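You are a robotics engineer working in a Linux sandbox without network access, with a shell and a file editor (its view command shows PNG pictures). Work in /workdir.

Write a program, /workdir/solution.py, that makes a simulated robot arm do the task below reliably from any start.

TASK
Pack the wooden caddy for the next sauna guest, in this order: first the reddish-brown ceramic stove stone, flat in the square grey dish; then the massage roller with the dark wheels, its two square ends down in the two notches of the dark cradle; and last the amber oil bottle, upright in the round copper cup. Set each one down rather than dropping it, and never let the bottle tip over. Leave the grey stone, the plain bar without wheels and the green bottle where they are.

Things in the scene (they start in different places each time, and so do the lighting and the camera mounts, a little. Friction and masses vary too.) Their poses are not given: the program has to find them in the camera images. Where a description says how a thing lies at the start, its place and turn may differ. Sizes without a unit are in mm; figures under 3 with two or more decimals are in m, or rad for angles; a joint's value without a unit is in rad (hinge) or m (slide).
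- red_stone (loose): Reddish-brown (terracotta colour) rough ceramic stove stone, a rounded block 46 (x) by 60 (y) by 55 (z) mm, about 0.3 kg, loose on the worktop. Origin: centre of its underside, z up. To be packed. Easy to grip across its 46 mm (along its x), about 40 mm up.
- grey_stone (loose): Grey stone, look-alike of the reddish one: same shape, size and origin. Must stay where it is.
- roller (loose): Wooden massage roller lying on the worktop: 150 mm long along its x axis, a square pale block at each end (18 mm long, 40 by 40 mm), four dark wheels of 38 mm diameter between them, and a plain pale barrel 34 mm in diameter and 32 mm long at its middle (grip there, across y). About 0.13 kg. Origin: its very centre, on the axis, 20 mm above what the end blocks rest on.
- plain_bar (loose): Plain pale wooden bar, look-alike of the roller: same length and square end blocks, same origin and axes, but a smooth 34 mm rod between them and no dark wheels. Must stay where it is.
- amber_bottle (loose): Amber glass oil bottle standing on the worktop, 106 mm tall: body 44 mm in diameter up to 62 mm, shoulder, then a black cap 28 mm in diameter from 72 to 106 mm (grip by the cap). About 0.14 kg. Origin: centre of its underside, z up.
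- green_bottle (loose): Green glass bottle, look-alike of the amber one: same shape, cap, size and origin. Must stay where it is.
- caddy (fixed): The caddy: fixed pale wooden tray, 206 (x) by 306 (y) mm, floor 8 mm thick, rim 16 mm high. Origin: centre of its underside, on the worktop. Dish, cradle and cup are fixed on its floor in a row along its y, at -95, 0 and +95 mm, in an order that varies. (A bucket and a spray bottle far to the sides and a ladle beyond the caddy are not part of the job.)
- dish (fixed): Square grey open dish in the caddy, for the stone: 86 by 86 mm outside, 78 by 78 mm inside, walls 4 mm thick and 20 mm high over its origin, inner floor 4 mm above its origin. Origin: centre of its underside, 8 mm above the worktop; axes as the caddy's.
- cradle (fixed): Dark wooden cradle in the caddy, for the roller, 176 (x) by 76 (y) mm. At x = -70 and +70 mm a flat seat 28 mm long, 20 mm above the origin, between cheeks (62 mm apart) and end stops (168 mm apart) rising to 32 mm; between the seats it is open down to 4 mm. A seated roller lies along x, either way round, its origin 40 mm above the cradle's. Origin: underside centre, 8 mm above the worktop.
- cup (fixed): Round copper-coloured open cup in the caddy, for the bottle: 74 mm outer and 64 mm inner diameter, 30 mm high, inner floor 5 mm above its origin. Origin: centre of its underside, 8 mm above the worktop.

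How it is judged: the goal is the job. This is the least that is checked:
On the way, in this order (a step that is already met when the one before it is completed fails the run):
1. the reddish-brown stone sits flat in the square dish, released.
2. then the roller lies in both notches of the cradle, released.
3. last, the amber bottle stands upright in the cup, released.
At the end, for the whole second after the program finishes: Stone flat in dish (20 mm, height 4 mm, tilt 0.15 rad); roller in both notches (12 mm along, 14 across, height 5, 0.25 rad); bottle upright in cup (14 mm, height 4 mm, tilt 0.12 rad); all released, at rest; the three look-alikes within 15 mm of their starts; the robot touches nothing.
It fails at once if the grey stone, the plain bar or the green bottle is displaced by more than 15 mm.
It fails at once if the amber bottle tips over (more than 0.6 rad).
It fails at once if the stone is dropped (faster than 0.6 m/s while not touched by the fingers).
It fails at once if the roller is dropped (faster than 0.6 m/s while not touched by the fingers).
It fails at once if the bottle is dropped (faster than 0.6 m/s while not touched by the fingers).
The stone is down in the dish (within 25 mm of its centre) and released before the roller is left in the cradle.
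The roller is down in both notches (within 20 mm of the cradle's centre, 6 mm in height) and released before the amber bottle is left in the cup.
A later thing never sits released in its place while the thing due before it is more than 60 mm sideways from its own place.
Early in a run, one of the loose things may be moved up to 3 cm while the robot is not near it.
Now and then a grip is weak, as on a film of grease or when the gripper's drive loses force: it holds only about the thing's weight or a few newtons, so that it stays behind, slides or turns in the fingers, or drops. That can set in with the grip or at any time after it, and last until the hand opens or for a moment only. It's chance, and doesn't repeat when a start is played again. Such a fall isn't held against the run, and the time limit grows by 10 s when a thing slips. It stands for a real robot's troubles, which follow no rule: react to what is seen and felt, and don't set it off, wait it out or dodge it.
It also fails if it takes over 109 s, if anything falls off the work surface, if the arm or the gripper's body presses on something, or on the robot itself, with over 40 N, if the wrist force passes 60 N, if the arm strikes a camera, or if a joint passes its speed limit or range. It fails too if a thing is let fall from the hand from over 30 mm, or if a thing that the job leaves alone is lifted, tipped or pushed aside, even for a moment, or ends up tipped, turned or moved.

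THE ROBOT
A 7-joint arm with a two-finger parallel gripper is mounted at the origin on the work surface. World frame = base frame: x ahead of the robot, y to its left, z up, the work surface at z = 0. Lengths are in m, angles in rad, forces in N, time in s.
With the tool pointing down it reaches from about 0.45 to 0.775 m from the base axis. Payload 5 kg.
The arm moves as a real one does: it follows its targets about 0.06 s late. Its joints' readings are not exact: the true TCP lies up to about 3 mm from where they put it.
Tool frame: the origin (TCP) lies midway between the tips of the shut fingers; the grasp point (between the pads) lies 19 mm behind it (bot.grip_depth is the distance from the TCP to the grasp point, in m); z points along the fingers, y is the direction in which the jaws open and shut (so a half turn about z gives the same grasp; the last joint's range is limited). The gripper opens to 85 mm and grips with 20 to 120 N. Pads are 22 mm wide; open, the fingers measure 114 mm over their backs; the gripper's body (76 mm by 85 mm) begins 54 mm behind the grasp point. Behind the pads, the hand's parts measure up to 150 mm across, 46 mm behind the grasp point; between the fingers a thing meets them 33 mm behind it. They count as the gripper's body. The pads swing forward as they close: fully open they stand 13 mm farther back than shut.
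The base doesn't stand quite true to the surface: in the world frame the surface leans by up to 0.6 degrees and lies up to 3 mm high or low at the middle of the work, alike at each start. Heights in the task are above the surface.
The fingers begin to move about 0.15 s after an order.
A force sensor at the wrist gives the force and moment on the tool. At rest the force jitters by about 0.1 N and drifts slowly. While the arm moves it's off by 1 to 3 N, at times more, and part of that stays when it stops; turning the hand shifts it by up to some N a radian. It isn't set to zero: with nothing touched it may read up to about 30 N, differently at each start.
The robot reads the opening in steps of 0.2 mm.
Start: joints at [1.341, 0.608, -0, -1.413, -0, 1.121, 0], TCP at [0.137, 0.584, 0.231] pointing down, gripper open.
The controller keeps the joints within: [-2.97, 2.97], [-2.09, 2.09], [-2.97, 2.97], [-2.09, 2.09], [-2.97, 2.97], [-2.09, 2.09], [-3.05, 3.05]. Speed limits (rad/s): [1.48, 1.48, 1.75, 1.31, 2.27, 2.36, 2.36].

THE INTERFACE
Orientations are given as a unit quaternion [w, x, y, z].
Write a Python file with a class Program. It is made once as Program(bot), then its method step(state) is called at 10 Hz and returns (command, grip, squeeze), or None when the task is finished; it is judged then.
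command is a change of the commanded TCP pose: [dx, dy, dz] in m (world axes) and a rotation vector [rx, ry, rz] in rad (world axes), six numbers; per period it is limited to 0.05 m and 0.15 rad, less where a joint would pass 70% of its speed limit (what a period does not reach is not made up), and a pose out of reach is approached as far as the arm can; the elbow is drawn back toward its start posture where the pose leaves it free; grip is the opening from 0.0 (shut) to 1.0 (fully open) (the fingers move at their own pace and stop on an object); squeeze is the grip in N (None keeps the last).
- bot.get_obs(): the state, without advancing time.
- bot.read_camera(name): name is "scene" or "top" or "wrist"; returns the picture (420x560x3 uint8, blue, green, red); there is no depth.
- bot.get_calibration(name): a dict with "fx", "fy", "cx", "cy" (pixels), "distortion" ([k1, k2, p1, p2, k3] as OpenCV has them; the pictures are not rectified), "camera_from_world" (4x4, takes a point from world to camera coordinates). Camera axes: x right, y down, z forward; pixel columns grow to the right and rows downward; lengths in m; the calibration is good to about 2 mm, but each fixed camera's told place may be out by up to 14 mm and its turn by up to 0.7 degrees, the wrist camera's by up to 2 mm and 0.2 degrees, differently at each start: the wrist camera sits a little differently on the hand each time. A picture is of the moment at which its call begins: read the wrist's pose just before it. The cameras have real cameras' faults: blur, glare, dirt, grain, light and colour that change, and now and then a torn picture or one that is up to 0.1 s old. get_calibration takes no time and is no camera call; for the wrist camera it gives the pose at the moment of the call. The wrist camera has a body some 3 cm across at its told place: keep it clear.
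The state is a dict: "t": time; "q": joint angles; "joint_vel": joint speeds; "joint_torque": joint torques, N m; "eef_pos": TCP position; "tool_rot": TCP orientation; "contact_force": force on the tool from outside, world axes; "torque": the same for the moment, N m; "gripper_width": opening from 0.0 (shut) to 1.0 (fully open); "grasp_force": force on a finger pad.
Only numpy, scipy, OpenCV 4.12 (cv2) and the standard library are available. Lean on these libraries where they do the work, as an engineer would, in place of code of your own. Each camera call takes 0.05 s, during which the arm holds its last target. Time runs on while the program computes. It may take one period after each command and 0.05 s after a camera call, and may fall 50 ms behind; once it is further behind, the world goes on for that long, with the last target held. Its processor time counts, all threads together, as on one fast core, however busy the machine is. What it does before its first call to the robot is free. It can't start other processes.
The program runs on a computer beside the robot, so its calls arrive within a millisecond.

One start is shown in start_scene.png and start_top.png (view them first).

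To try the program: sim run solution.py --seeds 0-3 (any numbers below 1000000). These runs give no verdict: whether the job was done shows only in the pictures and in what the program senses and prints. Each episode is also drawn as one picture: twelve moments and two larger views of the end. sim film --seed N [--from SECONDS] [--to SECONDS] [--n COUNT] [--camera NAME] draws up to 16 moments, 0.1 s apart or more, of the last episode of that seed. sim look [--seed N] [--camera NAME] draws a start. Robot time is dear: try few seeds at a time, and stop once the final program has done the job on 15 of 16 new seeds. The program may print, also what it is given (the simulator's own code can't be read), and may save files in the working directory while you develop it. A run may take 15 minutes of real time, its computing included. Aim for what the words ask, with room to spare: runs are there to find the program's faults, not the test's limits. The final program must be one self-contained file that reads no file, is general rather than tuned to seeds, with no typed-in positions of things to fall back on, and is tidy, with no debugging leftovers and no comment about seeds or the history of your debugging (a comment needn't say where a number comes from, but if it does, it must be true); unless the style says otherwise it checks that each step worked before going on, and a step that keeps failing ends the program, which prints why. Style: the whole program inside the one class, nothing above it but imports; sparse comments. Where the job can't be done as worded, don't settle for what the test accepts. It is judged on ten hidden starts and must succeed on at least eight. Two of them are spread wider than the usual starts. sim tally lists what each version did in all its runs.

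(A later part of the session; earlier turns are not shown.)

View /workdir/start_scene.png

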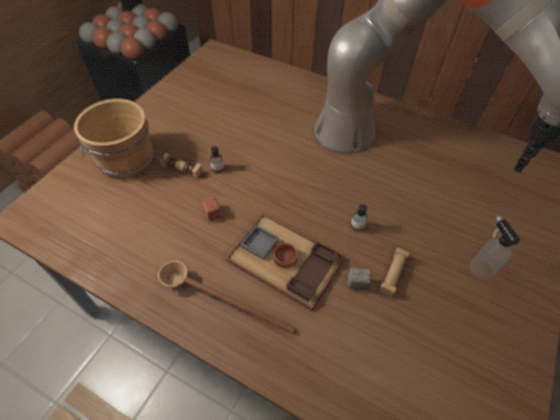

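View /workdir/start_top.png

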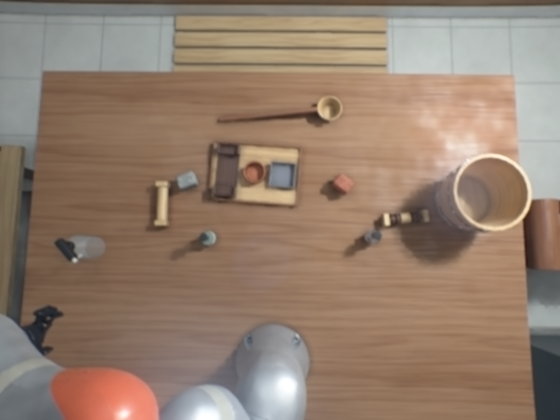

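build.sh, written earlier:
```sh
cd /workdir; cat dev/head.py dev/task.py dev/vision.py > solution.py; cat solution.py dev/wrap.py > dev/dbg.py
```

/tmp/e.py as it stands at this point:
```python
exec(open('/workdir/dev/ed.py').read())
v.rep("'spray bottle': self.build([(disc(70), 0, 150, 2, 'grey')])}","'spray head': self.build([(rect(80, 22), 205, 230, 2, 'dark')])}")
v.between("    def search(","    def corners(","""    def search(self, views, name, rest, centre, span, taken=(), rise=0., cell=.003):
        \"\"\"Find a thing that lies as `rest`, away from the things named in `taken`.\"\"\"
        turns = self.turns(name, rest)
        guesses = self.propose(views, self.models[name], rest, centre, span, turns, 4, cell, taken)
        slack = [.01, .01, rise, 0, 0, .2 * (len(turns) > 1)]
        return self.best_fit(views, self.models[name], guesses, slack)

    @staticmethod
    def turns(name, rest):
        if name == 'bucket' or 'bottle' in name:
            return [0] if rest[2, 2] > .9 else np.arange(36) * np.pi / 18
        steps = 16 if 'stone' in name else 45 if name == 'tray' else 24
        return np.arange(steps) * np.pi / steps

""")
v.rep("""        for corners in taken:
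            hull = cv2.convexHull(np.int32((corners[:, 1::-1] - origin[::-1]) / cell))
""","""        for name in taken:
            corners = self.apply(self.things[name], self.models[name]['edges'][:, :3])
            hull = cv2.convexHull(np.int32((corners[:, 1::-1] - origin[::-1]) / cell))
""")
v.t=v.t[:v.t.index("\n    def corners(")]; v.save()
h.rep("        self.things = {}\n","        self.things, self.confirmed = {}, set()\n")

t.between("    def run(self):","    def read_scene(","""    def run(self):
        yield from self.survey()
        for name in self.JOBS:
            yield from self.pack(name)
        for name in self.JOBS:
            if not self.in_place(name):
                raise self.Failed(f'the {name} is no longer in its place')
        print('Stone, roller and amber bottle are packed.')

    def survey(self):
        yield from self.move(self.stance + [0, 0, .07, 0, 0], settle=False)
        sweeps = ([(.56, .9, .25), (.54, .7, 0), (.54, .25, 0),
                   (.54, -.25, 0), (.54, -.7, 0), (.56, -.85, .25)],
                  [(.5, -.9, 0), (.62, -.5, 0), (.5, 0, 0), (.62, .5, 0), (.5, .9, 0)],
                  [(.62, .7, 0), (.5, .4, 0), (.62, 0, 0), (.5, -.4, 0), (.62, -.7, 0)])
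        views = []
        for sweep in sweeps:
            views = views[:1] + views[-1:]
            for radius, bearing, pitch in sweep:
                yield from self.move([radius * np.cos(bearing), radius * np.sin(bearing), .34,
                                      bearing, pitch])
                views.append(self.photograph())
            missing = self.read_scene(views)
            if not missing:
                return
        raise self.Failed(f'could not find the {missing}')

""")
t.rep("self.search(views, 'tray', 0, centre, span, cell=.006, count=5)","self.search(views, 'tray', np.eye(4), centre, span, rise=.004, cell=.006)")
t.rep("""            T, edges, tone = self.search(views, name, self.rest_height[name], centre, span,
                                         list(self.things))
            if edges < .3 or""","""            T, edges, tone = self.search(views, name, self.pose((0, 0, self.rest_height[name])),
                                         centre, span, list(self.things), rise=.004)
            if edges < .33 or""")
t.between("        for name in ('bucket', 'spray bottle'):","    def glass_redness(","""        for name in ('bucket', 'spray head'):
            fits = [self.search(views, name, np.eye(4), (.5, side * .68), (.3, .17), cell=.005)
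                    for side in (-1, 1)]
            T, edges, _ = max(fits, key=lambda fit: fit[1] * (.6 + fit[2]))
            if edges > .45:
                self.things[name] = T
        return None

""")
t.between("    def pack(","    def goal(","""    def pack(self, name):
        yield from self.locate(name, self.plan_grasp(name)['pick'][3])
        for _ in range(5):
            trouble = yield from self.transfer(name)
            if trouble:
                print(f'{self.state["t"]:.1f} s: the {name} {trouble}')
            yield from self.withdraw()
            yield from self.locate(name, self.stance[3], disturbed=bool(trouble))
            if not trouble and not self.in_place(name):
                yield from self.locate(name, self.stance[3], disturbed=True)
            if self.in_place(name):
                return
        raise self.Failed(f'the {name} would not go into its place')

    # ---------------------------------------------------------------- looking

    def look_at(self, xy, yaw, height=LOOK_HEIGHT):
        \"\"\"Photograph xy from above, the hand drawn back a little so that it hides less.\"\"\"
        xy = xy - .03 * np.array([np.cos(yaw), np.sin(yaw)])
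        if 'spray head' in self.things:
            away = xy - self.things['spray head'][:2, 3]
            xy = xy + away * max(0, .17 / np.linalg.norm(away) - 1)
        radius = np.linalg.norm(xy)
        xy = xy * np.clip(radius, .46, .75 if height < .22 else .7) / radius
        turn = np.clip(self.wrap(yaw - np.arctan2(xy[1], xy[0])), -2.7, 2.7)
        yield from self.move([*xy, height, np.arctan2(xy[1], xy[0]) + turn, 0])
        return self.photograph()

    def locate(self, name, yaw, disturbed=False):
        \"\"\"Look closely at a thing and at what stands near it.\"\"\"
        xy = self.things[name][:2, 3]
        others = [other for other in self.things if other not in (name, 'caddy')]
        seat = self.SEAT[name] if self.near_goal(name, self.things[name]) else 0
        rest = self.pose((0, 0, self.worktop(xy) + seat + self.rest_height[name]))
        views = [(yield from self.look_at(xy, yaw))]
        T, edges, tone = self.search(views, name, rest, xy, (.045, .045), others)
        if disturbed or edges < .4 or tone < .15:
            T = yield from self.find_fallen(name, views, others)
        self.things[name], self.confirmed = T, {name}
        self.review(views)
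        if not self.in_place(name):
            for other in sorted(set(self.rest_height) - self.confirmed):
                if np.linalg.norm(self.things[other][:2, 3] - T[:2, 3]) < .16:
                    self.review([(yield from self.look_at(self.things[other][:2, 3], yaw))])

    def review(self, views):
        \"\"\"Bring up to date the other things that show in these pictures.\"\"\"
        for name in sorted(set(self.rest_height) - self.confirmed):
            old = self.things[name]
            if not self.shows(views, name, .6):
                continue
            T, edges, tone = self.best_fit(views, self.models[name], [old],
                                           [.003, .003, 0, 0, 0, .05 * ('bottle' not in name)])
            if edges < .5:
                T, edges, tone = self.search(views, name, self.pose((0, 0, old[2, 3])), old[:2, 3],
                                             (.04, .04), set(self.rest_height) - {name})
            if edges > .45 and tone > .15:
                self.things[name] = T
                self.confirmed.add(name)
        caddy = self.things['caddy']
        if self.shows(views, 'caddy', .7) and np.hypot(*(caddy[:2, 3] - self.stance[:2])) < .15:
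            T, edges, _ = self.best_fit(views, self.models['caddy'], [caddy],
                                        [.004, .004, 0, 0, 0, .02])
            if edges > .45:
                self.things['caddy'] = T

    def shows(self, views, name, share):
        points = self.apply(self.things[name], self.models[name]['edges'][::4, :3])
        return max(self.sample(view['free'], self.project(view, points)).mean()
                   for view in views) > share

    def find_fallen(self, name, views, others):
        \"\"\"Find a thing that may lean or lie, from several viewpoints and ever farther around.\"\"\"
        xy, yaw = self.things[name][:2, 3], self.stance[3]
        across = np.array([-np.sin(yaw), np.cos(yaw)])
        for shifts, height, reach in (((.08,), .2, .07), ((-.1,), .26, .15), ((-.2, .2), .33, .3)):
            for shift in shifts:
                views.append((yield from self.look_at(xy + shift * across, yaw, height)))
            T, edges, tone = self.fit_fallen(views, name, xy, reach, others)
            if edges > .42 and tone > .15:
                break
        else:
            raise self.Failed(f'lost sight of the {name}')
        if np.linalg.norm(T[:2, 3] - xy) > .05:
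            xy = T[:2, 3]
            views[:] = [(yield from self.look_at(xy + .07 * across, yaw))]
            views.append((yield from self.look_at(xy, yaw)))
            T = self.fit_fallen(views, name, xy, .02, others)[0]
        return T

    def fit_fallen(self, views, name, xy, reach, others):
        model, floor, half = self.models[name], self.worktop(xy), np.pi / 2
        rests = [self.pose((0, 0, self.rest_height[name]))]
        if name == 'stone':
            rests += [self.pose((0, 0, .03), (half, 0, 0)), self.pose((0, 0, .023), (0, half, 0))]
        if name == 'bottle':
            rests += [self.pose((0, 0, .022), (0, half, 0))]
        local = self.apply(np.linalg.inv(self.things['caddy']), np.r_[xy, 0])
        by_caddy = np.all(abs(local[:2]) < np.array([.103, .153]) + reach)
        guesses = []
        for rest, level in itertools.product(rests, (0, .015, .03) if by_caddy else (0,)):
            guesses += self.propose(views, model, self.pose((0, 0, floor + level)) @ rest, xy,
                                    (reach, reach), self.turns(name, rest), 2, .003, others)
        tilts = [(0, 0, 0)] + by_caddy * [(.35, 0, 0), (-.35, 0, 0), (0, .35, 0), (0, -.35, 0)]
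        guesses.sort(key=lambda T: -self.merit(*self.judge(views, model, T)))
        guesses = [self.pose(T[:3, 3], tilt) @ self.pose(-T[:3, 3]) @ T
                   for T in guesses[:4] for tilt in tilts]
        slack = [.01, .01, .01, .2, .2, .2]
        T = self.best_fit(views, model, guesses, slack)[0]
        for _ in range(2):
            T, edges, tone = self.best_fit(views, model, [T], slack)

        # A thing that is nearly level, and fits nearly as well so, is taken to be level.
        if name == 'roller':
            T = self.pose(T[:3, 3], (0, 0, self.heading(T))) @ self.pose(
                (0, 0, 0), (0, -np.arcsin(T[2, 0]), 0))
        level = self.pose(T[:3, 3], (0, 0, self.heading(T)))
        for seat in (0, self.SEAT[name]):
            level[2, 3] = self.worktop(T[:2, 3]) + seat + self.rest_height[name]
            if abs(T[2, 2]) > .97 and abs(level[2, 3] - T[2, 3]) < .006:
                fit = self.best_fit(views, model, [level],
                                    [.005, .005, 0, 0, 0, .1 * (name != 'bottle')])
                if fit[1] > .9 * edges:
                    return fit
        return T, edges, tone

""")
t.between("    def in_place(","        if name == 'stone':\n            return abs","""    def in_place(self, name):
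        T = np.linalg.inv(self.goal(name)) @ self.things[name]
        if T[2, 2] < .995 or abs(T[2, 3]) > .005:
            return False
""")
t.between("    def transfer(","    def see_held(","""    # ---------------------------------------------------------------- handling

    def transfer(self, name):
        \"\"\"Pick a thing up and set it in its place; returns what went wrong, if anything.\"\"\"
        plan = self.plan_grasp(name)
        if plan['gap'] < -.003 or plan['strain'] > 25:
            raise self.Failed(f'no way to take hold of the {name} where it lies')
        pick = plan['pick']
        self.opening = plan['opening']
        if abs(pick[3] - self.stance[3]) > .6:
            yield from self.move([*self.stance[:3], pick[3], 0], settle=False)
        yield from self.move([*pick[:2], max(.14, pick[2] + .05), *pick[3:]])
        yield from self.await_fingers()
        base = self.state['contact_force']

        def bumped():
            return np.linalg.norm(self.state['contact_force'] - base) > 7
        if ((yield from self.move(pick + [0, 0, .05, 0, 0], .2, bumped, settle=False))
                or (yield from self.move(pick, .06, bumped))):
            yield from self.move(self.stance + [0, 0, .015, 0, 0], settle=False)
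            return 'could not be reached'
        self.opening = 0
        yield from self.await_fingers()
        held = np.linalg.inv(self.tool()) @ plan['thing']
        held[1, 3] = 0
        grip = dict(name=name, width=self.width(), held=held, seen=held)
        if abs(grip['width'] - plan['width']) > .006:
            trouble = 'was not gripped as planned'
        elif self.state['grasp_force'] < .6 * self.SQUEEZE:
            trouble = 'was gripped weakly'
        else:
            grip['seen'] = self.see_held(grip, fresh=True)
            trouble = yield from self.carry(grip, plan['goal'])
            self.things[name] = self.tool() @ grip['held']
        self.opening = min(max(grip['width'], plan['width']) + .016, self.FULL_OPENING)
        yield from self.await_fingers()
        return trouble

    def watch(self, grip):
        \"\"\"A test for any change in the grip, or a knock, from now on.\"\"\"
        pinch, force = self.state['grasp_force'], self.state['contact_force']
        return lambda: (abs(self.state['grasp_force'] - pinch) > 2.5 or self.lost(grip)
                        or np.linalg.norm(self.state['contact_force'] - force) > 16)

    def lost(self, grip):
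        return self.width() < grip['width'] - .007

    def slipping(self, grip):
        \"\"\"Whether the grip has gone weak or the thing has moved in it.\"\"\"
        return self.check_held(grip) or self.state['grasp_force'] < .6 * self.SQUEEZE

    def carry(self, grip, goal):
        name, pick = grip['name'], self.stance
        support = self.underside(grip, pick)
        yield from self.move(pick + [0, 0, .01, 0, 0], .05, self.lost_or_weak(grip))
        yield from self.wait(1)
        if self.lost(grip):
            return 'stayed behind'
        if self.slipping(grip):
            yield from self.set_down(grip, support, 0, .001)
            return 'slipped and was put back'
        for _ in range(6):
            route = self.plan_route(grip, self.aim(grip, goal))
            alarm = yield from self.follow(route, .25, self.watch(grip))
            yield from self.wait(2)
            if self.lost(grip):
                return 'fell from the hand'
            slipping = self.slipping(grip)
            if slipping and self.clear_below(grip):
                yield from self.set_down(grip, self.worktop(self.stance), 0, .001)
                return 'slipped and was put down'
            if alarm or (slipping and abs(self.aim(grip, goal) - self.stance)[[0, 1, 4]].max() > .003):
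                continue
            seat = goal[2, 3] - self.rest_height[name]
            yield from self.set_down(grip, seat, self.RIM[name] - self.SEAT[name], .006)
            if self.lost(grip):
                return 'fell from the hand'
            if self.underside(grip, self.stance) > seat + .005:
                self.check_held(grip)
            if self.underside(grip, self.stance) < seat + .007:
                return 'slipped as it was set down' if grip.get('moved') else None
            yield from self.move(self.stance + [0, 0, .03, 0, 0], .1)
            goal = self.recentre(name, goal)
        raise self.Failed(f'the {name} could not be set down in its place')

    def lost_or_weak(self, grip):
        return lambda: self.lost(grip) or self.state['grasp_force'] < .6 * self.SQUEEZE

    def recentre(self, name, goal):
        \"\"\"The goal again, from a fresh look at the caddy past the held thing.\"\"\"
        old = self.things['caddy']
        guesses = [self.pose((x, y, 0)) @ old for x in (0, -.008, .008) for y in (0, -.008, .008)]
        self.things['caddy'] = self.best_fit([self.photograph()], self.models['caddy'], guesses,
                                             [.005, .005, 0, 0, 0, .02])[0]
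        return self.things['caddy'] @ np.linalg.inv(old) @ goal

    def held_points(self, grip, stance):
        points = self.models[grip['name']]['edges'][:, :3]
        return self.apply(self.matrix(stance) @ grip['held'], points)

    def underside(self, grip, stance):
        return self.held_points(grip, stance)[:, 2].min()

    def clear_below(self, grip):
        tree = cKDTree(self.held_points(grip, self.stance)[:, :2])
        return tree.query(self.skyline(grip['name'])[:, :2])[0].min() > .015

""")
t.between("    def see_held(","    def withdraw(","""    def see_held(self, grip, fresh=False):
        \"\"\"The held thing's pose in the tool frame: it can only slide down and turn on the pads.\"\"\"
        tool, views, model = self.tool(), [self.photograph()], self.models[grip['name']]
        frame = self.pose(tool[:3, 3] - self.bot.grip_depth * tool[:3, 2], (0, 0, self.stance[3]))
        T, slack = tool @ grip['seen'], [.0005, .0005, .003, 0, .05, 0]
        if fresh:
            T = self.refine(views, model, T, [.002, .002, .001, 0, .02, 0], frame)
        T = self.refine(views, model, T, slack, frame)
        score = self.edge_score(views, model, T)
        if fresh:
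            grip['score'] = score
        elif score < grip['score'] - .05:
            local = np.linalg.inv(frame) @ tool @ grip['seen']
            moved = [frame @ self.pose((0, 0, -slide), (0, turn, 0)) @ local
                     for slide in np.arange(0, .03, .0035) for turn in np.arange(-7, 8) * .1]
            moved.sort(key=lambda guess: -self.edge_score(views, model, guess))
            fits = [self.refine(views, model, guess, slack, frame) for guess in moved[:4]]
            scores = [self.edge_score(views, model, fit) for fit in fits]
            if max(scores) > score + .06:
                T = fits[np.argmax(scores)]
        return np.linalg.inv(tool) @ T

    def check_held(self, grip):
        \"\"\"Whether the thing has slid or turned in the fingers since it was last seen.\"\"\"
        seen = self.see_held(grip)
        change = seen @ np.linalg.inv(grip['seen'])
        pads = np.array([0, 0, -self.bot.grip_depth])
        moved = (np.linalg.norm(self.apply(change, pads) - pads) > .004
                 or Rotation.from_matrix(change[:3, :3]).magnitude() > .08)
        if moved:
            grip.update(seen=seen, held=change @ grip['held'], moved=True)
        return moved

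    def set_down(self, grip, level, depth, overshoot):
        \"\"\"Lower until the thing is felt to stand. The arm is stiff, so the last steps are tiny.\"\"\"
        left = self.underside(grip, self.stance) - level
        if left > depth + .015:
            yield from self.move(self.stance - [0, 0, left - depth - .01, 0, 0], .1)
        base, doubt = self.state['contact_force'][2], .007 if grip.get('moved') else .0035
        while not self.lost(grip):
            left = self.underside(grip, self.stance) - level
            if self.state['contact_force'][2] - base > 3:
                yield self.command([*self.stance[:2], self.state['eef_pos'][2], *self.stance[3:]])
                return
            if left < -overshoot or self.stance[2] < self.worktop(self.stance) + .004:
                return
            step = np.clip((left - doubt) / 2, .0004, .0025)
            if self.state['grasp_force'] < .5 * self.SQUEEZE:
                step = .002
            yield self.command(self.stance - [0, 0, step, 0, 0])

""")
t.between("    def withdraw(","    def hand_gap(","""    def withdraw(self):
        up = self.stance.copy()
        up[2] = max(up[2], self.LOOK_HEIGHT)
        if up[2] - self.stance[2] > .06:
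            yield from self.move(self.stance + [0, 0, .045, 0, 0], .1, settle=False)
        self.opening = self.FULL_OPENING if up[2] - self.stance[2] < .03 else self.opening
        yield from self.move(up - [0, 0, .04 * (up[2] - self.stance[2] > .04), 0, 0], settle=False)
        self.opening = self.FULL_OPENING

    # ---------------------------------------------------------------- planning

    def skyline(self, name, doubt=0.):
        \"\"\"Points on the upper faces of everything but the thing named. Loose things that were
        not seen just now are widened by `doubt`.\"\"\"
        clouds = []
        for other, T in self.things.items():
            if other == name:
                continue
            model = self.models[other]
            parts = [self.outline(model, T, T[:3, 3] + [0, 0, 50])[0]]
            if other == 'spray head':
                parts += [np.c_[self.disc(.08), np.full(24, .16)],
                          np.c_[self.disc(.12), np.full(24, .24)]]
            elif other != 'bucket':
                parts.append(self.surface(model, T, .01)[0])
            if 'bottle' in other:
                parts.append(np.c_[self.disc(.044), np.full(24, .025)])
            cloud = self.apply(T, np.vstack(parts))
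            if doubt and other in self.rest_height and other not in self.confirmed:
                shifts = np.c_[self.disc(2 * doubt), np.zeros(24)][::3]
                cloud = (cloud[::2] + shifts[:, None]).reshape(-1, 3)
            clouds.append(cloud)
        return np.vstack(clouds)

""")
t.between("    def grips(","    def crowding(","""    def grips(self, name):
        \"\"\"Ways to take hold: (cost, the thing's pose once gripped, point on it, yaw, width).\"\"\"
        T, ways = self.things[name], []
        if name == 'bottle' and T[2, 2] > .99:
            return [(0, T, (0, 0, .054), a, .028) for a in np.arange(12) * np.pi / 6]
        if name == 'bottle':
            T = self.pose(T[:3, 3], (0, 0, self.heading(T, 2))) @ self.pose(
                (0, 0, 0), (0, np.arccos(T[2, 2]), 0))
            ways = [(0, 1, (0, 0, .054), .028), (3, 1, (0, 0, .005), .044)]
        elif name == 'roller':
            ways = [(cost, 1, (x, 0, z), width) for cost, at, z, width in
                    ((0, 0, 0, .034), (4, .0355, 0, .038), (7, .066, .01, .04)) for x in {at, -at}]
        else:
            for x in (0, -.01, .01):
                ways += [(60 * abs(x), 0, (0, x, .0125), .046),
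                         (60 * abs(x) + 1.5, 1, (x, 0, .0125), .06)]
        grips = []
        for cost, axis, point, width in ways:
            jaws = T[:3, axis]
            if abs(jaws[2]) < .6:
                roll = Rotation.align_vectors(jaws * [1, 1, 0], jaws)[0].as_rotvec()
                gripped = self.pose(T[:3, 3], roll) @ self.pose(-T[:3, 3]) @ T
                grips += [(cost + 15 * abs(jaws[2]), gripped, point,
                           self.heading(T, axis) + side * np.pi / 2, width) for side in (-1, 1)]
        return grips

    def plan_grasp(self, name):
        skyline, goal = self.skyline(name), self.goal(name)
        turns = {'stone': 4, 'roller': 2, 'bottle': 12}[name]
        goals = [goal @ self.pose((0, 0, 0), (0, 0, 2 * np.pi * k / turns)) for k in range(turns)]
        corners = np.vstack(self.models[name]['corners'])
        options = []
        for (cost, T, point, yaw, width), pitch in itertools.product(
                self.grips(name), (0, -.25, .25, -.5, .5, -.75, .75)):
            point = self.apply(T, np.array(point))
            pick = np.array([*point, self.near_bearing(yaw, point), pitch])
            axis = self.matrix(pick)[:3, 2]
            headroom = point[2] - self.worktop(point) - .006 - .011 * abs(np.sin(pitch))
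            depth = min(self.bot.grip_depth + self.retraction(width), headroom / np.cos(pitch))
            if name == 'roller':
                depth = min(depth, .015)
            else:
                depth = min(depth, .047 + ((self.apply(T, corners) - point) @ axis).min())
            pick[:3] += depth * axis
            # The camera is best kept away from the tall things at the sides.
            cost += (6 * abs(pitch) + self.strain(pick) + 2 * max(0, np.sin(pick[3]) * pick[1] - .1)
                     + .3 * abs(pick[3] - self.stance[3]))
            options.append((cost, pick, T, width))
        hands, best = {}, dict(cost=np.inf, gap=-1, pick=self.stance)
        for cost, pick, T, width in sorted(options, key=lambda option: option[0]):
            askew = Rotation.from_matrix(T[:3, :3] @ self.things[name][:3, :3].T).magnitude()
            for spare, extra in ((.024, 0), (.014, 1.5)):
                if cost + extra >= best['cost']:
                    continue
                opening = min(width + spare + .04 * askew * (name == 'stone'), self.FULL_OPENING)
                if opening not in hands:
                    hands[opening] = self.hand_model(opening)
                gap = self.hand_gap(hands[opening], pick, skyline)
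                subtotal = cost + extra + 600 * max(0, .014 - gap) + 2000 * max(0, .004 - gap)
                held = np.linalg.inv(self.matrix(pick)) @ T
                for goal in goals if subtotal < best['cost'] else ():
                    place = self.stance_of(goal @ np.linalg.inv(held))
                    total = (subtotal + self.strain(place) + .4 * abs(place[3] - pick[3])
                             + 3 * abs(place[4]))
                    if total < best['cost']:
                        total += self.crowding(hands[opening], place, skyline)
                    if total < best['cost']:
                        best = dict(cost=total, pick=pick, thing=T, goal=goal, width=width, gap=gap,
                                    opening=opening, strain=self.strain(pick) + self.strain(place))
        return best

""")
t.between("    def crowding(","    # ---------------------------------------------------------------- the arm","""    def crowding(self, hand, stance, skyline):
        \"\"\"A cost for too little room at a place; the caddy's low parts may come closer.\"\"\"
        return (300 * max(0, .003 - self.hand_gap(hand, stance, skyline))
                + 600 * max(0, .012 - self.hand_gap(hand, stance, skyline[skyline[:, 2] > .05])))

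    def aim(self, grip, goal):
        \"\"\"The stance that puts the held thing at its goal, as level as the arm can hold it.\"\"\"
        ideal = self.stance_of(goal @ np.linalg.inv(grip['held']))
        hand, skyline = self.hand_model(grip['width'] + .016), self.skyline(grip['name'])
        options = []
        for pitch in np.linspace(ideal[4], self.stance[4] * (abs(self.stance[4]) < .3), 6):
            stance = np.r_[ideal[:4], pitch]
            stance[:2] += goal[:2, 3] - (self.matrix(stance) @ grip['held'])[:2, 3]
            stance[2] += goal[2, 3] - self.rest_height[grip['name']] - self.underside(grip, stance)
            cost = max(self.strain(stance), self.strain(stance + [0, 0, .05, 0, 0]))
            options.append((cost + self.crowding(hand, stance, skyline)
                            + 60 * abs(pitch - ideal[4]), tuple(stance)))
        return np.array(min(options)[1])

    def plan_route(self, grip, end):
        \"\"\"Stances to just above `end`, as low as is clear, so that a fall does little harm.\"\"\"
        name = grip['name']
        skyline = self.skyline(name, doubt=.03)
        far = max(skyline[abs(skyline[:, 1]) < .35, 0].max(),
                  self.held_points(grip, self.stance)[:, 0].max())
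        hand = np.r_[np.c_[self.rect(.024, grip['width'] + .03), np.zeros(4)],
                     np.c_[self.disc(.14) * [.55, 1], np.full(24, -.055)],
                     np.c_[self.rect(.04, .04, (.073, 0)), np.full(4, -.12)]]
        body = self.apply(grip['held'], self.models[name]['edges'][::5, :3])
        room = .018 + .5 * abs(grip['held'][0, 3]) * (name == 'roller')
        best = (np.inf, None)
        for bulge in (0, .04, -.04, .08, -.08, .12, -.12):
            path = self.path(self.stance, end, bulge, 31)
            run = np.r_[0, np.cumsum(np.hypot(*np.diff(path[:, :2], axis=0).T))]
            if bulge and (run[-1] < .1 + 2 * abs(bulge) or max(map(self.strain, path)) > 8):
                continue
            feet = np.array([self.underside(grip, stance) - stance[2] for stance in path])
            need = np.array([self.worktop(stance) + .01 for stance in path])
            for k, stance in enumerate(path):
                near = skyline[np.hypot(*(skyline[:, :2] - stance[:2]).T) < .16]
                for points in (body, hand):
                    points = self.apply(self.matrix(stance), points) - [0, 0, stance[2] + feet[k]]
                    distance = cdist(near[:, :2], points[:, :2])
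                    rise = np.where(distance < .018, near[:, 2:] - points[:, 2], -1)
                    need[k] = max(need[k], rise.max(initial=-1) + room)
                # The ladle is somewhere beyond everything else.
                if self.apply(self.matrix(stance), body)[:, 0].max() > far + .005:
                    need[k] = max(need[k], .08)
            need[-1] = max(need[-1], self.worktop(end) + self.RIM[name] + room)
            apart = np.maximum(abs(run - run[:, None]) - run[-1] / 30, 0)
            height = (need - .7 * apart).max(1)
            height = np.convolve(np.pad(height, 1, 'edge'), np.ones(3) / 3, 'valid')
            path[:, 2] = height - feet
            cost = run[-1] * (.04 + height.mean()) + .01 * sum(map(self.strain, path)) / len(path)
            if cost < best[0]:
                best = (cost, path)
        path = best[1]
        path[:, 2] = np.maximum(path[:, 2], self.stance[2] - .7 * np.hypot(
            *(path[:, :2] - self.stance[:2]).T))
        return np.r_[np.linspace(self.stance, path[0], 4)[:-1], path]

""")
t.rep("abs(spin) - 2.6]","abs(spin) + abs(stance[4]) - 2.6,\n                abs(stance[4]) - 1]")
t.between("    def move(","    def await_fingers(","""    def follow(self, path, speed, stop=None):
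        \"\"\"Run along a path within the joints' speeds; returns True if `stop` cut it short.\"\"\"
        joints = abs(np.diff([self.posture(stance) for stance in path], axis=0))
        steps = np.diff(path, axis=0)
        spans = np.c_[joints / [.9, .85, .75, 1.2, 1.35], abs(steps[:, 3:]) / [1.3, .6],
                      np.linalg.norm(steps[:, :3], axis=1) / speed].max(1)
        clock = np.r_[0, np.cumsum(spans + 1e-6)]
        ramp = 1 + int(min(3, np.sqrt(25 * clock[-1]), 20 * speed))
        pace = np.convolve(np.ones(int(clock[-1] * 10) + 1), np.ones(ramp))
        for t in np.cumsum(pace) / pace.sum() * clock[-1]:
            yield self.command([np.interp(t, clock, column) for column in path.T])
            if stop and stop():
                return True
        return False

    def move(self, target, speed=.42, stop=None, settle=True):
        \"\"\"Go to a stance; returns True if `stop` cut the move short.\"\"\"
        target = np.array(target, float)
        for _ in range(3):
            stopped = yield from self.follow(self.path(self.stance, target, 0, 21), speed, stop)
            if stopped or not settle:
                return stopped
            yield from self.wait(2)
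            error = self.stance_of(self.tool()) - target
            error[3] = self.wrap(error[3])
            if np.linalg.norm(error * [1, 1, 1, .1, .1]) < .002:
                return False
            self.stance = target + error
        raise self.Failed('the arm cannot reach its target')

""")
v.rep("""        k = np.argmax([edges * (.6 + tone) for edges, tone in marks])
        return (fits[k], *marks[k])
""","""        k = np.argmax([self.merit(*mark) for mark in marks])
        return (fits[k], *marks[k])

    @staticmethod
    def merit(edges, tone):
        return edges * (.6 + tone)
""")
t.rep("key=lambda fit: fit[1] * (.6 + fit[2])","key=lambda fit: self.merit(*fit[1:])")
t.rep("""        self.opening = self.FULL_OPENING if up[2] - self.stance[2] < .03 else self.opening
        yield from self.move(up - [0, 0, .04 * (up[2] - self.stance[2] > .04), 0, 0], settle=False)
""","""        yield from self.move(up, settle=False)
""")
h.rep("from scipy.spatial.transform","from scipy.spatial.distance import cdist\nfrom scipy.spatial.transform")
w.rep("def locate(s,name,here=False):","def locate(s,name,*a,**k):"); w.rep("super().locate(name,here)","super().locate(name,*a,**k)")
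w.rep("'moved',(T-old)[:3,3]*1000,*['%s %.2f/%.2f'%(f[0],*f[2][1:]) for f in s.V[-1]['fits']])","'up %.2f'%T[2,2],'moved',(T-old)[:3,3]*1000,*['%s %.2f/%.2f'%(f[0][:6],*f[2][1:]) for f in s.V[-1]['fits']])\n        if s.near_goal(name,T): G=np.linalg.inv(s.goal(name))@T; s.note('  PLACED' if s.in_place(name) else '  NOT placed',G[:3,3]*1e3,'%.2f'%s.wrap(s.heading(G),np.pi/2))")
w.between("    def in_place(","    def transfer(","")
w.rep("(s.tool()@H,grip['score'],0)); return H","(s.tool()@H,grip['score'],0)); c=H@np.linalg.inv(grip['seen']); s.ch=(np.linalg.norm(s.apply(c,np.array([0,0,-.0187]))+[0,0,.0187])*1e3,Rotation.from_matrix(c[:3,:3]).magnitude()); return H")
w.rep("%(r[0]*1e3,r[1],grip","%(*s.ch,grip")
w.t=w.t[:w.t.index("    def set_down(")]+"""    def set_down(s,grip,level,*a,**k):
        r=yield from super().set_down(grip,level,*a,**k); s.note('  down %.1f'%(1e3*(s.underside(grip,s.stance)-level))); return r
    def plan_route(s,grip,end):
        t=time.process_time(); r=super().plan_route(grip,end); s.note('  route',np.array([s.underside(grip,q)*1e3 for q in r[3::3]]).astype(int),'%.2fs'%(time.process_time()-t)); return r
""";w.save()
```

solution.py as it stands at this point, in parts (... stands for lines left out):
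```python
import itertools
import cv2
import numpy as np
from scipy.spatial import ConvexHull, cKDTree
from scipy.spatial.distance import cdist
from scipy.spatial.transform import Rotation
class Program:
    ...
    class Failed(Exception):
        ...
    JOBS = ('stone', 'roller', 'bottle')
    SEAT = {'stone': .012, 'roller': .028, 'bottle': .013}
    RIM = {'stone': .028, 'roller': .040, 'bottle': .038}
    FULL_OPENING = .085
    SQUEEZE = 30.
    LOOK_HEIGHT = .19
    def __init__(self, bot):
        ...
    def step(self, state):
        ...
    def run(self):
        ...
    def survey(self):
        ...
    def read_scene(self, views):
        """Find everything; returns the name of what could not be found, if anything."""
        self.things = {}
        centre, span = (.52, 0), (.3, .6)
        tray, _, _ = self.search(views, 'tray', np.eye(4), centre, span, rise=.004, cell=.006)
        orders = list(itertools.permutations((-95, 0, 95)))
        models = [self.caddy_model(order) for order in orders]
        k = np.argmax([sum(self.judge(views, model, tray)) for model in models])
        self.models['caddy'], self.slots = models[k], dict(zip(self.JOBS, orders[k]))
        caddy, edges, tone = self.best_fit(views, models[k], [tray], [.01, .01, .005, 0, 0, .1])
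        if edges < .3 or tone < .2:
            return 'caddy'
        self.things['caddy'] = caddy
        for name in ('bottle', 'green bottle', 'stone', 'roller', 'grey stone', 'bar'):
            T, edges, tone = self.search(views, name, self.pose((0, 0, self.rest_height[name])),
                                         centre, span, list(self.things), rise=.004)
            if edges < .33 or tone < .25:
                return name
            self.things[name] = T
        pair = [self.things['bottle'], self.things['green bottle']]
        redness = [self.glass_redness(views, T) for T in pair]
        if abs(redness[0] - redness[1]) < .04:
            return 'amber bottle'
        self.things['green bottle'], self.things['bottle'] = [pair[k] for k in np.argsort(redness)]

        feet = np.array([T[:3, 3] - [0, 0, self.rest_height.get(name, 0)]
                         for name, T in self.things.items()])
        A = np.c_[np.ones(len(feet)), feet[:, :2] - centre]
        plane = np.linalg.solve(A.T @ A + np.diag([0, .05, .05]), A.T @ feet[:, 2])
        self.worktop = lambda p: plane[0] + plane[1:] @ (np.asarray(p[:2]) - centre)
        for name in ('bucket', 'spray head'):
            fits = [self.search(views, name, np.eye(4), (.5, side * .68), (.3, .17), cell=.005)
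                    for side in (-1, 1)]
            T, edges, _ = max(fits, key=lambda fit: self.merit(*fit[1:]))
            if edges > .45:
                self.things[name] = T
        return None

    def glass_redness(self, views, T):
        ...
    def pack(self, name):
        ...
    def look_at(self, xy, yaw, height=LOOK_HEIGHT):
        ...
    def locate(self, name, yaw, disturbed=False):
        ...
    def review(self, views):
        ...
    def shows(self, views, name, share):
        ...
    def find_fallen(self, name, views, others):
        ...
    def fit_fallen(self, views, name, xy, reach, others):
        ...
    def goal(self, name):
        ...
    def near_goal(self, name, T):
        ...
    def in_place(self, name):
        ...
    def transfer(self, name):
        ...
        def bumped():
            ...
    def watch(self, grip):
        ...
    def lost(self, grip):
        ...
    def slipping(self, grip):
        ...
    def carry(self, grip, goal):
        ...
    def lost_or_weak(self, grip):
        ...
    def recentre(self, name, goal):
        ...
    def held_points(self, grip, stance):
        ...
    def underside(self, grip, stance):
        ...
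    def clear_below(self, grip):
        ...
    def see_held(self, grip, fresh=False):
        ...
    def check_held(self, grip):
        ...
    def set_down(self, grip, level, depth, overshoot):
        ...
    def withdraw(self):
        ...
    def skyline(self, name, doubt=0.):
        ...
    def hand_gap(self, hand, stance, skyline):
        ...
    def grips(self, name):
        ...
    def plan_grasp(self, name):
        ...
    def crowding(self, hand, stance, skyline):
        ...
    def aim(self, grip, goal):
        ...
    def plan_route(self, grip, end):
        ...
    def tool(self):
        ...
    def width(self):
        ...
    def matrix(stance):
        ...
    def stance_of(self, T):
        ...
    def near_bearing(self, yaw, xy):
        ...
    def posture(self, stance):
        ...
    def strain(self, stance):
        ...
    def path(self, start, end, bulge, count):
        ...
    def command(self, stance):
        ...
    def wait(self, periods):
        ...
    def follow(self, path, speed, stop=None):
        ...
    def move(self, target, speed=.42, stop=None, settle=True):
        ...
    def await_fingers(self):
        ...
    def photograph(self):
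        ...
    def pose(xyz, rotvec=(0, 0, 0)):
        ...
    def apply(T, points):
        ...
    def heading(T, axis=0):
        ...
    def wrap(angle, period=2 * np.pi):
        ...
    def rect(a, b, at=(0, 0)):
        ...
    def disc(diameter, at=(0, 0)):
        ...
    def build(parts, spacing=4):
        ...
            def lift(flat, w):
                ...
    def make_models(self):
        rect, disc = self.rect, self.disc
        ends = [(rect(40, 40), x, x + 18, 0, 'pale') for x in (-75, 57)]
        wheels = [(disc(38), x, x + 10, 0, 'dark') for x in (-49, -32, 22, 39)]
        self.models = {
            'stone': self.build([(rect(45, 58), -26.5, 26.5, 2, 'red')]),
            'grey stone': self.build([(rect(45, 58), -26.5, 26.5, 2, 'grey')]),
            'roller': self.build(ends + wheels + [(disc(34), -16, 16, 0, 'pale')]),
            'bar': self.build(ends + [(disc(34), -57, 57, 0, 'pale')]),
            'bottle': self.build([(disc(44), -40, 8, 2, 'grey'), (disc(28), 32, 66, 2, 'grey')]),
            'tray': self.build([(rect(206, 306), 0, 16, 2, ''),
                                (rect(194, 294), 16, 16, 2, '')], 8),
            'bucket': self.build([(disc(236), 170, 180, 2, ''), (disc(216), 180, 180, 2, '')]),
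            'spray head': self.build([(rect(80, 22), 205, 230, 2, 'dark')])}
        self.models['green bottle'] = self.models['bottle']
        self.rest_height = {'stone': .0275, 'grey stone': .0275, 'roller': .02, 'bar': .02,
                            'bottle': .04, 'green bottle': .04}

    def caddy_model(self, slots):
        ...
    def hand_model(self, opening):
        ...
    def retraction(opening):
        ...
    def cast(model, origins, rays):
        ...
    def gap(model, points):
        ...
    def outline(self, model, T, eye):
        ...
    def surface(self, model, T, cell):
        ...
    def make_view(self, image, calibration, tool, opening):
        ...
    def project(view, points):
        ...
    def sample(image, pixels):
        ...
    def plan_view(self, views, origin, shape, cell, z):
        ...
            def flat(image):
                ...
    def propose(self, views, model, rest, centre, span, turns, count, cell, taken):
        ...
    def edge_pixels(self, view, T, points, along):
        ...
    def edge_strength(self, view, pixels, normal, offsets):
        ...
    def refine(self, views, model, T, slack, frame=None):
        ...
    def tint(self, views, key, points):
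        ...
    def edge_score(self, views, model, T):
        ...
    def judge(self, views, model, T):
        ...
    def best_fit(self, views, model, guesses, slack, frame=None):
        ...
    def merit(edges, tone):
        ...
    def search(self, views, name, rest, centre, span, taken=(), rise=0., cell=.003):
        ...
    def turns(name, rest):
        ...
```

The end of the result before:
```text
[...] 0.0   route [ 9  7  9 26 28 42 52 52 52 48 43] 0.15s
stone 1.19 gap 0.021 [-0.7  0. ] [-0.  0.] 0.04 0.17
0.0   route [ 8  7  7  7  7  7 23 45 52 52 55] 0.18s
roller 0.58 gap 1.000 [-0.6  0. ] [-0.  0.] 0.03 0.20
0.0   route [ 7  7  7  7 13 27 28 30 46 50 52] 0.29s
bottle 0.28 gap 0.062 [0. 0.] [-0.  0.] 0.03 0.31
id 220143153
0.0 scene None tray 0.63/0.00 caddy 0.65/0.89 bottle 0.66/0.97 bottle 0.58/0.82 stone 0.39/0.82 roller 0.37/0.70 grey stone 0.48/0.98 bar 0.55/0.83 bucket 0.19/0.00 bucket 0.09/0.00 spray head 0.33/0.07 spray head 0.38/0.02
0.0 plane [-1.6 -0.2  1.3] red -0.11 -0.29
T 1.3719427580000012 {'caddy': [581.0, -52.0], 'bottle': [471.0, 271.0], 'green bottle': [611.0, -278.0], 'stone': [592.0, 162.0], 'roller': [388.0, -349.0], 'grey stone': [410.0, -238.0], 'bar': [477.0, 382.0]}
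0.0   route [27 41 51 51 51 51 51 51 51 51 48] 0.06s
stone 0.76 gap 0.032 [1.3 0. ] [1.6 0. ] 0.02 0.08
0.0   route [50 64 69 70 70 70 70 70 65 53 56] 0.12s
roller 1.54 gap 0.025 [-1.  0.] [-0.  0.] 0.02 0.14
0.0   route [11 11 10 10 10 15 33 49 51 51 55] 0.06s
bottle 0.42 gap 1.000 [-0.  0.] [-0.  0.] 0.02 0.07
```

```bash
cd /workdir; cat > /tmp/e.py <<'E'
exec(open('/workdir/dev/ed.py').read())
v.rep("-26.5, 26.5, 2, 'red'","-27.5, 26.5, 2, 'red'");v.rep("-26.5, 26.5, 2, 'grey'","-27.5, 26.5, 2, 'grey'")
t.rep("""            T, edges, _ = max(fits, key=lambda fit: self.merit(*fit[1:]))
            if edges > .45:""","""            T, edges, tone = max(fits, key=lambda fit: self.merit(*fit[1:]))
            if edges > .4 and (name == 'bucket' or tone > .4):""")
E
python3 /tmp/e.py; sh dev/build.sh; mkdir -p old; mv data/r*.pkl old/; sim run dev/dbg.py --seeds 6,31,28,23 2>&1 | tee run.log
```

```text
seed 6: ran (48.17 s, 2.02 s of it while the program computed)
  peaks (forces smoothed over 0.04 s; joint_speed as a share of its limit): {'wrist_N': 13.53, 'joint_speed': 0.6}
  printed:
    id 220156113
    7.8 scene None tray 0.66/0.00 caddy 0.69/0.87 bottle 0.72/0.96 bottle 0.60/0.88 stone 0.40/0.79 roller 0.42/0.60 grey stone 0.55/0.91 bar 0.61/0.83 bucket 0.64/0.00 bucket 0.11/0.00 spray head 0.49/0.46 spray head 0.29/0.38
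    7.8 plane [-1.  -0.2  0.6] red -0.09 -0.29
    12.0 locate stone views 1 [591.3 160.5  27.6] up 1.00 moved [-19.3  -9.6   1.8] stone 0.58/0.62 bottle 0.65/0.95
    12.0 plan stone cost 0.8 gap 30 w 46 open 70 yaw -1.85 pitch 0.00
    16.0   hand slide 0.3 turn 0.01 e 0.59 w 45.5 F 31
    16.0   route [35 49 54 54 54 54 54 54 54 54 51] 0.10s
    17.7   hand slide 0.5 turn 0.00 e 0.59 w 45.5 F 31
    20.5   down 0.0
    22.4 locate stone views 1 [580.3 -50.3  39. ] up 1.00 moved [ 0.2  1.3 -0.1] stone 0.72/0.26 caddy 0.69/0.53
    22.4   PLACED [ 1.3  2.  -0. ] -0.02
    24.1 locate roller views 1 [ 386.5 -347.9   19.1] up 1.00 moved [ 0.   1.1 -0. ] roller 0.47/0.63 bottle 0.76/0.99 grey s 0.66/0.99 stone 0.51/0.98
    24.1 plan roller cost 0.9 gap 25 w 34 open 58 yaw -0.97 pitch 0.00
    28.1   hand slide 0.4 turn 0.01 e 0.47 w 32.9 F 30
    28.1   route [57 65 70 70 70 70 70 70 67 56 57] 0.23s
    30.3   hand slide 0.2 turn 0.00 e 0.47 w 32.9 F 30
    32.5   down 1.3
    34.5 locate roller views 1 [ 577.6 -147.5   47.3] up 1.00 moved [ 0.5 -0.2 -1.3] roller 0.48/0.69 bottle 0.79/0.99 stone 0.55/0.35 caddy 0.67/0.60
    34.5   PLACED [-0.1 -0.   0. ] -0.00
    36.3 locate bottle views 1 [471.3 270.9  40.6] up 1.00 moved [ 1.1  0.6 -0.7] bottle 0.56/0.90 bar 0.61/0.82
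    36.3 plan bottle cost 0.1 gap 1000 w 28 open 52 yaw -0.00 pitch 0.00
    39.7   hand slide 0.1 turn 0.01 e 0.44 w 27.0 F 30
    39.7   route [10 10 10 10 10 18 36 52 55 71 83] 0.08s
    41.6   hand slide 0.2 turn 0.00 e 0.44 w 27.0 F 30
    44.9   down 0.7
    46.7 locate bottle views 1 [580.9  42.1  52.8] up 1.00 moved [-0.  -0.5 -0.8] bottle 0.56/0.99 bar 0.61/0.85 roller 0.57/0.82 stone 0.69/0.76 caddy 0.64/0.16
    46.7   PLACED [-0.5 -0.2  0. ] 0.02
    Stone, roller and amber bottle are packed.
seed 31: ran (53.23 s, 2.08 s of it while the program computed)
  peaks (forces smoothed over 0.04 s; joint_speed as a share of its limit): {'wrist_N': 8.84, 'joint_speed': 0.54}
  printed:
    id 220156116
    7.8 scene None tray 0.81/0.00 caddy 0.82/0.96 bottle 0.78/0.97 bottle 0.51/0.76 stone 0.74/0.95 roller 0.52/0.70 grey stone 0.75/0.97 bar 0.63/0.82 bucket 0.76/0.00 bucket 0.16/0.00 spray head 0.49/0.66 spray head 0.27/0.42
    7.8 plane [-2.  -2.1 -2.2] red -0.06 -0.28
    12.2 locate stone views 1 [349.7 318.9  24.6] up 1.00 moved [-2.6  0.1  1.7] stone 0.75/0.85
    12.2 plan stone cost 0.4 gap 1000 w 46 open 70 yaw -0.29 pitch 0.00
    16.1   hand slide 0.4 turn 0.00 e 0.79 w 45.5 F 31
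    16.1   route [ 7  7  7  7  7  7 27 50 56 56 46] 0.14s
    19.1   hand slide 0.2 turn 0.00 e 0.79 w 45.5 F 31
    22.2   down -1.2
    24.3 locate stone views 1 [ 665.7 -126.3   38. ] up 1.00 moved [-0.1 -1.7  1.1] stone 0.79/0.93 grey s 0.75/1.00 caddy 0.86/0.66
    24.3   PLACED [ 0.2 -3.1  0. ] -0.00
    26.2 locate roller views 1 [628.6 335.9  18.2] up 1.00 moved [-3.1 -2.3 -2.8] roller 0.50/0.67 bottle 0.04/0.49 bottle 0.70/0.90
    26.2 plan roller cost 6.7 gap 18 w 38 open 62 yaw -0.60 pitch -0.25
    30.8   hand slide 0.1 turn 0.00 e 0.65 w 36.7 F 30
    30.8   route [133 138 137 126 103  80  71  71  73  75  87] 0.13s
    33.5   hand slide 0.3 turn 0.01 e 0.65 w 36.7 F 30
    36.8   down -1.1
    39.8 locate roller views 1 [665.9 -29.1  46.4] up 1.00 moved [ 0.3 -0.9  1. ] roller 0.61/0.88 bottle 0.57/0.97 grey s 0.77/0.98 stone 0.78/0.89 caddy 0.82/0.43
    39.8   PLACED [-0.1 -0.1 -0. ] -0.01
    41.4 locate bottle views 1 [585.2 304.6  38. ] up 1.00 moved [ 1.  -3.3  1.1] bottle 0.78/0.95
    41.4 plan bottle cost 0.1 gap 1000 w 28 open 52 yaw 0.00 pitch 0.00
    44.8   hand slide 0.1 turn 0.00 e 0.56 w 27.0 F 33
    44.8   route [ 8  8  8  8  8 18 36 52 54 54 54] 0.19s
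    46.6   hand slide 0.4 turn 0.01 e 0.56 w 27.0 F 33
    49.9   down -0.6
    51.8 locate bottle views 1 [666.5  65.2  51.4] up 1.00 moved [ 0.3 -0.8  0.5] bottle 0.80/0.96 grey s 0.77/0.92 roller 0.61/0.83 stone 0.75/0.99 caddy 0.75/-0.01
    51.8   PLACED [ 0.5 -0.5  0. ] 0.00
    Stone, roller and amber bottle are packed.
seed 28: ran (51.17 s, 2.12 s of it while the program computed)
  peaks (forces smoothed over 0.04 s; joint_speed as a share of its limit): {'wrist_N': 8.65, 'joint_speed': 0.56}
  printed:
    id 220155854
    7.8 scene None tray 0.74/0.00 caddy 0.72/0.52 bottle 0.72/0.97 bottle 0.65/0.82 stone 0.66/0.79 roller 0.44/0.54 grey stone 0.57/0.83 bar 0.60/0.52 bucket 0.73/0.00 bucket 0.12/0.00 spray head 0.19/0.83 spray head 0.18/0.44
    7.8 plane [-4.1 -3.2 -2.2] red -0.05 -0.21
    11.9 locate stone views 1 [503.2 159.1  24.8] up 1.00 moved [-0.6 -1.   2.2] stone 0.73/0.40 grey s 0.52/0.85
    11.9 plan stone cost 0.6 gap 31 w 46 open 70 yaw -1.00 pitch 0.00
    15.8   hand slide 0.3 turn 0.00 e 0.80 w 45.5 F 31
    15.8   route [ 7  7  7  8 19 35 52 54 54 53 42] 0.12s
    17.8   hand slide 0.9 turn 0.00 e 0.80 w 45.5 F 31
    20.4   down 0.8
    22.5 locate stone views 1 [678.9 -36.7  36.3] up 1.00 moved [ 0.1  0.7 -0.8] stone 0.80/0.40 bottle 0.76/0.98 grey s 0.68/0.86 roller 0.61/0.46 caddy 0.73/0.43
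    22.5   PLACED [-1.   0.5 -0. ] -0.01
    24.2 locate roller views 1 [ 465.8 -406.5   15.5] up 1.00 moved [-0.3  4.1  0.8] roller 0.45/0.65 bottle 0.78/0.80
    24.2 plan roller cost 0.6 gap 26 w 34 open 58 yaw 0.64 pitch 0.00
    28.3   hand slide 0.1 turn 0.00 e 0.53 w 32.9 F 30
    28.3   route [ 82 110 120 120 120 118 103  80  80  80  75] 0.27s
    31.6   hand slide 0.7 turn 0.02 e 0.53 w 32.9 F 30
    34.3   down 0.7
    36.4 locate roller views 1 [686.3  59.5  45.1] up 1.00 moved [ 0.   1.  -0.7] roller 0.59/0.48 bar 0.73/0.10 bottle 0.71/1.00 grey s 0.69/0.79 stone 0.65/0.37 caddy 0.73/0.42
    36.4   PLACED [ 0.3 -1.7  0. ] 0.01
    38.2 locate bottle views 1 [ 464.4 -292.8   35.9] up 1.00 moved [ 0.6 -1.2 -1.1] bottle 0.77/0.94 bottle 0.74/1.00
    38.2 plan bottle cost 0.2 gap 86 w 28 open 52 yaw -0.00 pitch 0.00
    41.6   hand slide 0.1 turn 0.00 e 0.61 w 27.0 F 32
    41.6   route [ 5  6  6  6  6 12 43 77 83 83 74] 0.24s
    44.6   hand slide 0.1 turn 0.00 e 0.61 w 27.0 F 32
    47.8   down 0.6
    49.7 locate bottle views 1 [695.1 152.8  50.4] up 1.00 moved [ 0.2  0.4 -0.6] bottle 0.78/0.83 roller 0.52/0.46 stone 0.61/0.39 caddy 0.68/0.11
    49.7   PLACED [ 0.2 -2.2  0. ] 0.09
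    Stone, roller and amber bottle are packed.
seed 23: stopped at 30.87 s: the program stopped with an error, or used up its computing time (30.87 s, 1.52 s of it while the program computed)
  peaks (forces smoothed over 0.04 s; joint_speed as a share of its limit): {'wrist_N': 5.78, 'joint_speed': 0.53}
  printed:
    Traceback (most recent call last):
      File "/workdir/dev/dbg.py", line 1084, in step
        return super().step(st)
               ~~~~~~~~~~~~^^^^
      File "/workdir/dev/dbg.py", line 40, in step
        return next(self.script, None)
      File "/workdir/dev/dbg.py", line 50, in run
        yield from self.pack(name)
      File "/workdir/dev/dbg.py", line 130, in pack
        yield from self.locate(name, self.stance[3], disturbed=bool(trouble))
      File "/workdir/dev/dbg.py", line 1099, in locate
        yield from super().locate(name,*a,**k)
      File "/workdir/dev/dbg.py", line 160, in locate
        T = yield from self.find_fallen(name, views, others)
            ^^^^^^^^^^^^^^^^^^^^^^^^^^^^^^^^^^^^^^^^^^^^^^^^
      File "/workdir/dev/dbg.py", line 201, in find_fallen
        T, edges, tone = self.fit_fallen(views, name, xy, reach, others)
                         ~~~~~~~~~~~~~~~^^^^^^^^^^^^^^^^^^^^^^^^^^^^^^^^
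      File "/workdir/dev/dbg.py", line 226, in fit_fallen
        tilts = [(0, 0, 0)] + by_caddy * [(.35, 0, 0), (-.35, 0, 0), (0, .35, 0), (0, -.35, 0)]
                              ~~~~~~~~~^~~~~~~~~~~~~~~~~~~~~~~~~~~~~~~~~~~~~~~~~~~~~~~~~~~~~~~~
    TypeError: can't multiply sequence by non-int of type 'numpy.bool'
    id 220155745
    7.8 scene None tray 0.84/0.00 caddy 0.83/0.78 bottle 0.79/0.92 bottle 0.41/0.99 stone 0.70/0.55 roller 0.50/0.63 grey stone 0.39/0.97 bar 0.69/0.30 bucket 0.84/0.00 bucket 0.17/0.00 spray head 0.38/0.83 spray head 0.39/0.41
    7.8 plane [-0.6  0.6  1.8] red -0.16 -0.22
    10.8 locate stone views 1 [ 642.3 -232.3   27. ] up 1.00 moved [-4.3  0.  -0.3] stone 0.71/0.50
    10.8 plan stone cost 0.1 gap 24 w 46 open 70 yaw -0.23 pitch 0.00
    14.6   hand slide 0.5 turn 0.00 e 0.76 w 45.5 F 31
    14.6   route [12 22 32 42 45 45 45 45 45 45 46] 0.02s
    16.0   hand slide 0.4 turn 0.00 e 0.76 w 45.5 F 31
    18.7   down -0.2
    20.7 locate stone views 1 [ 630.6 -101.6   39.6] up 1.00 moved [17.4 -7.1  0.2] stone 0.75/0.33 caddy 0.86/0.52
    20.7   PLACED [-16.3   6.5  -0. ] -0.00
    23.1 locate roller views 2 [ 454.  -327.9   19.3] up 1.00 moved [ 0.4  1.5 -0.2] bottle 0.22/0.90 bottle 0.22/1.00
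    23.1 plan roller cost 0.4 gap 31 w 34 open 58 yaw 0.37 pitch 0.00
    27.0   hand slide 0.1 turn 0.00 e 0.65 w 33.3 F 15
    27.9   down -0.5
    28.2 s: the roller slipped and was put back
seed 6 drawn, picture: /workdir/pics/film_19_6.png
seed 23 drawn, picture: /workdir/pics/film_19_23.png
seed 28 drawn, picture: /workdir/pics/film_19_28.png
seed 31 drawn, picture: /workdir/pics/film_19_31.png
4 run
```

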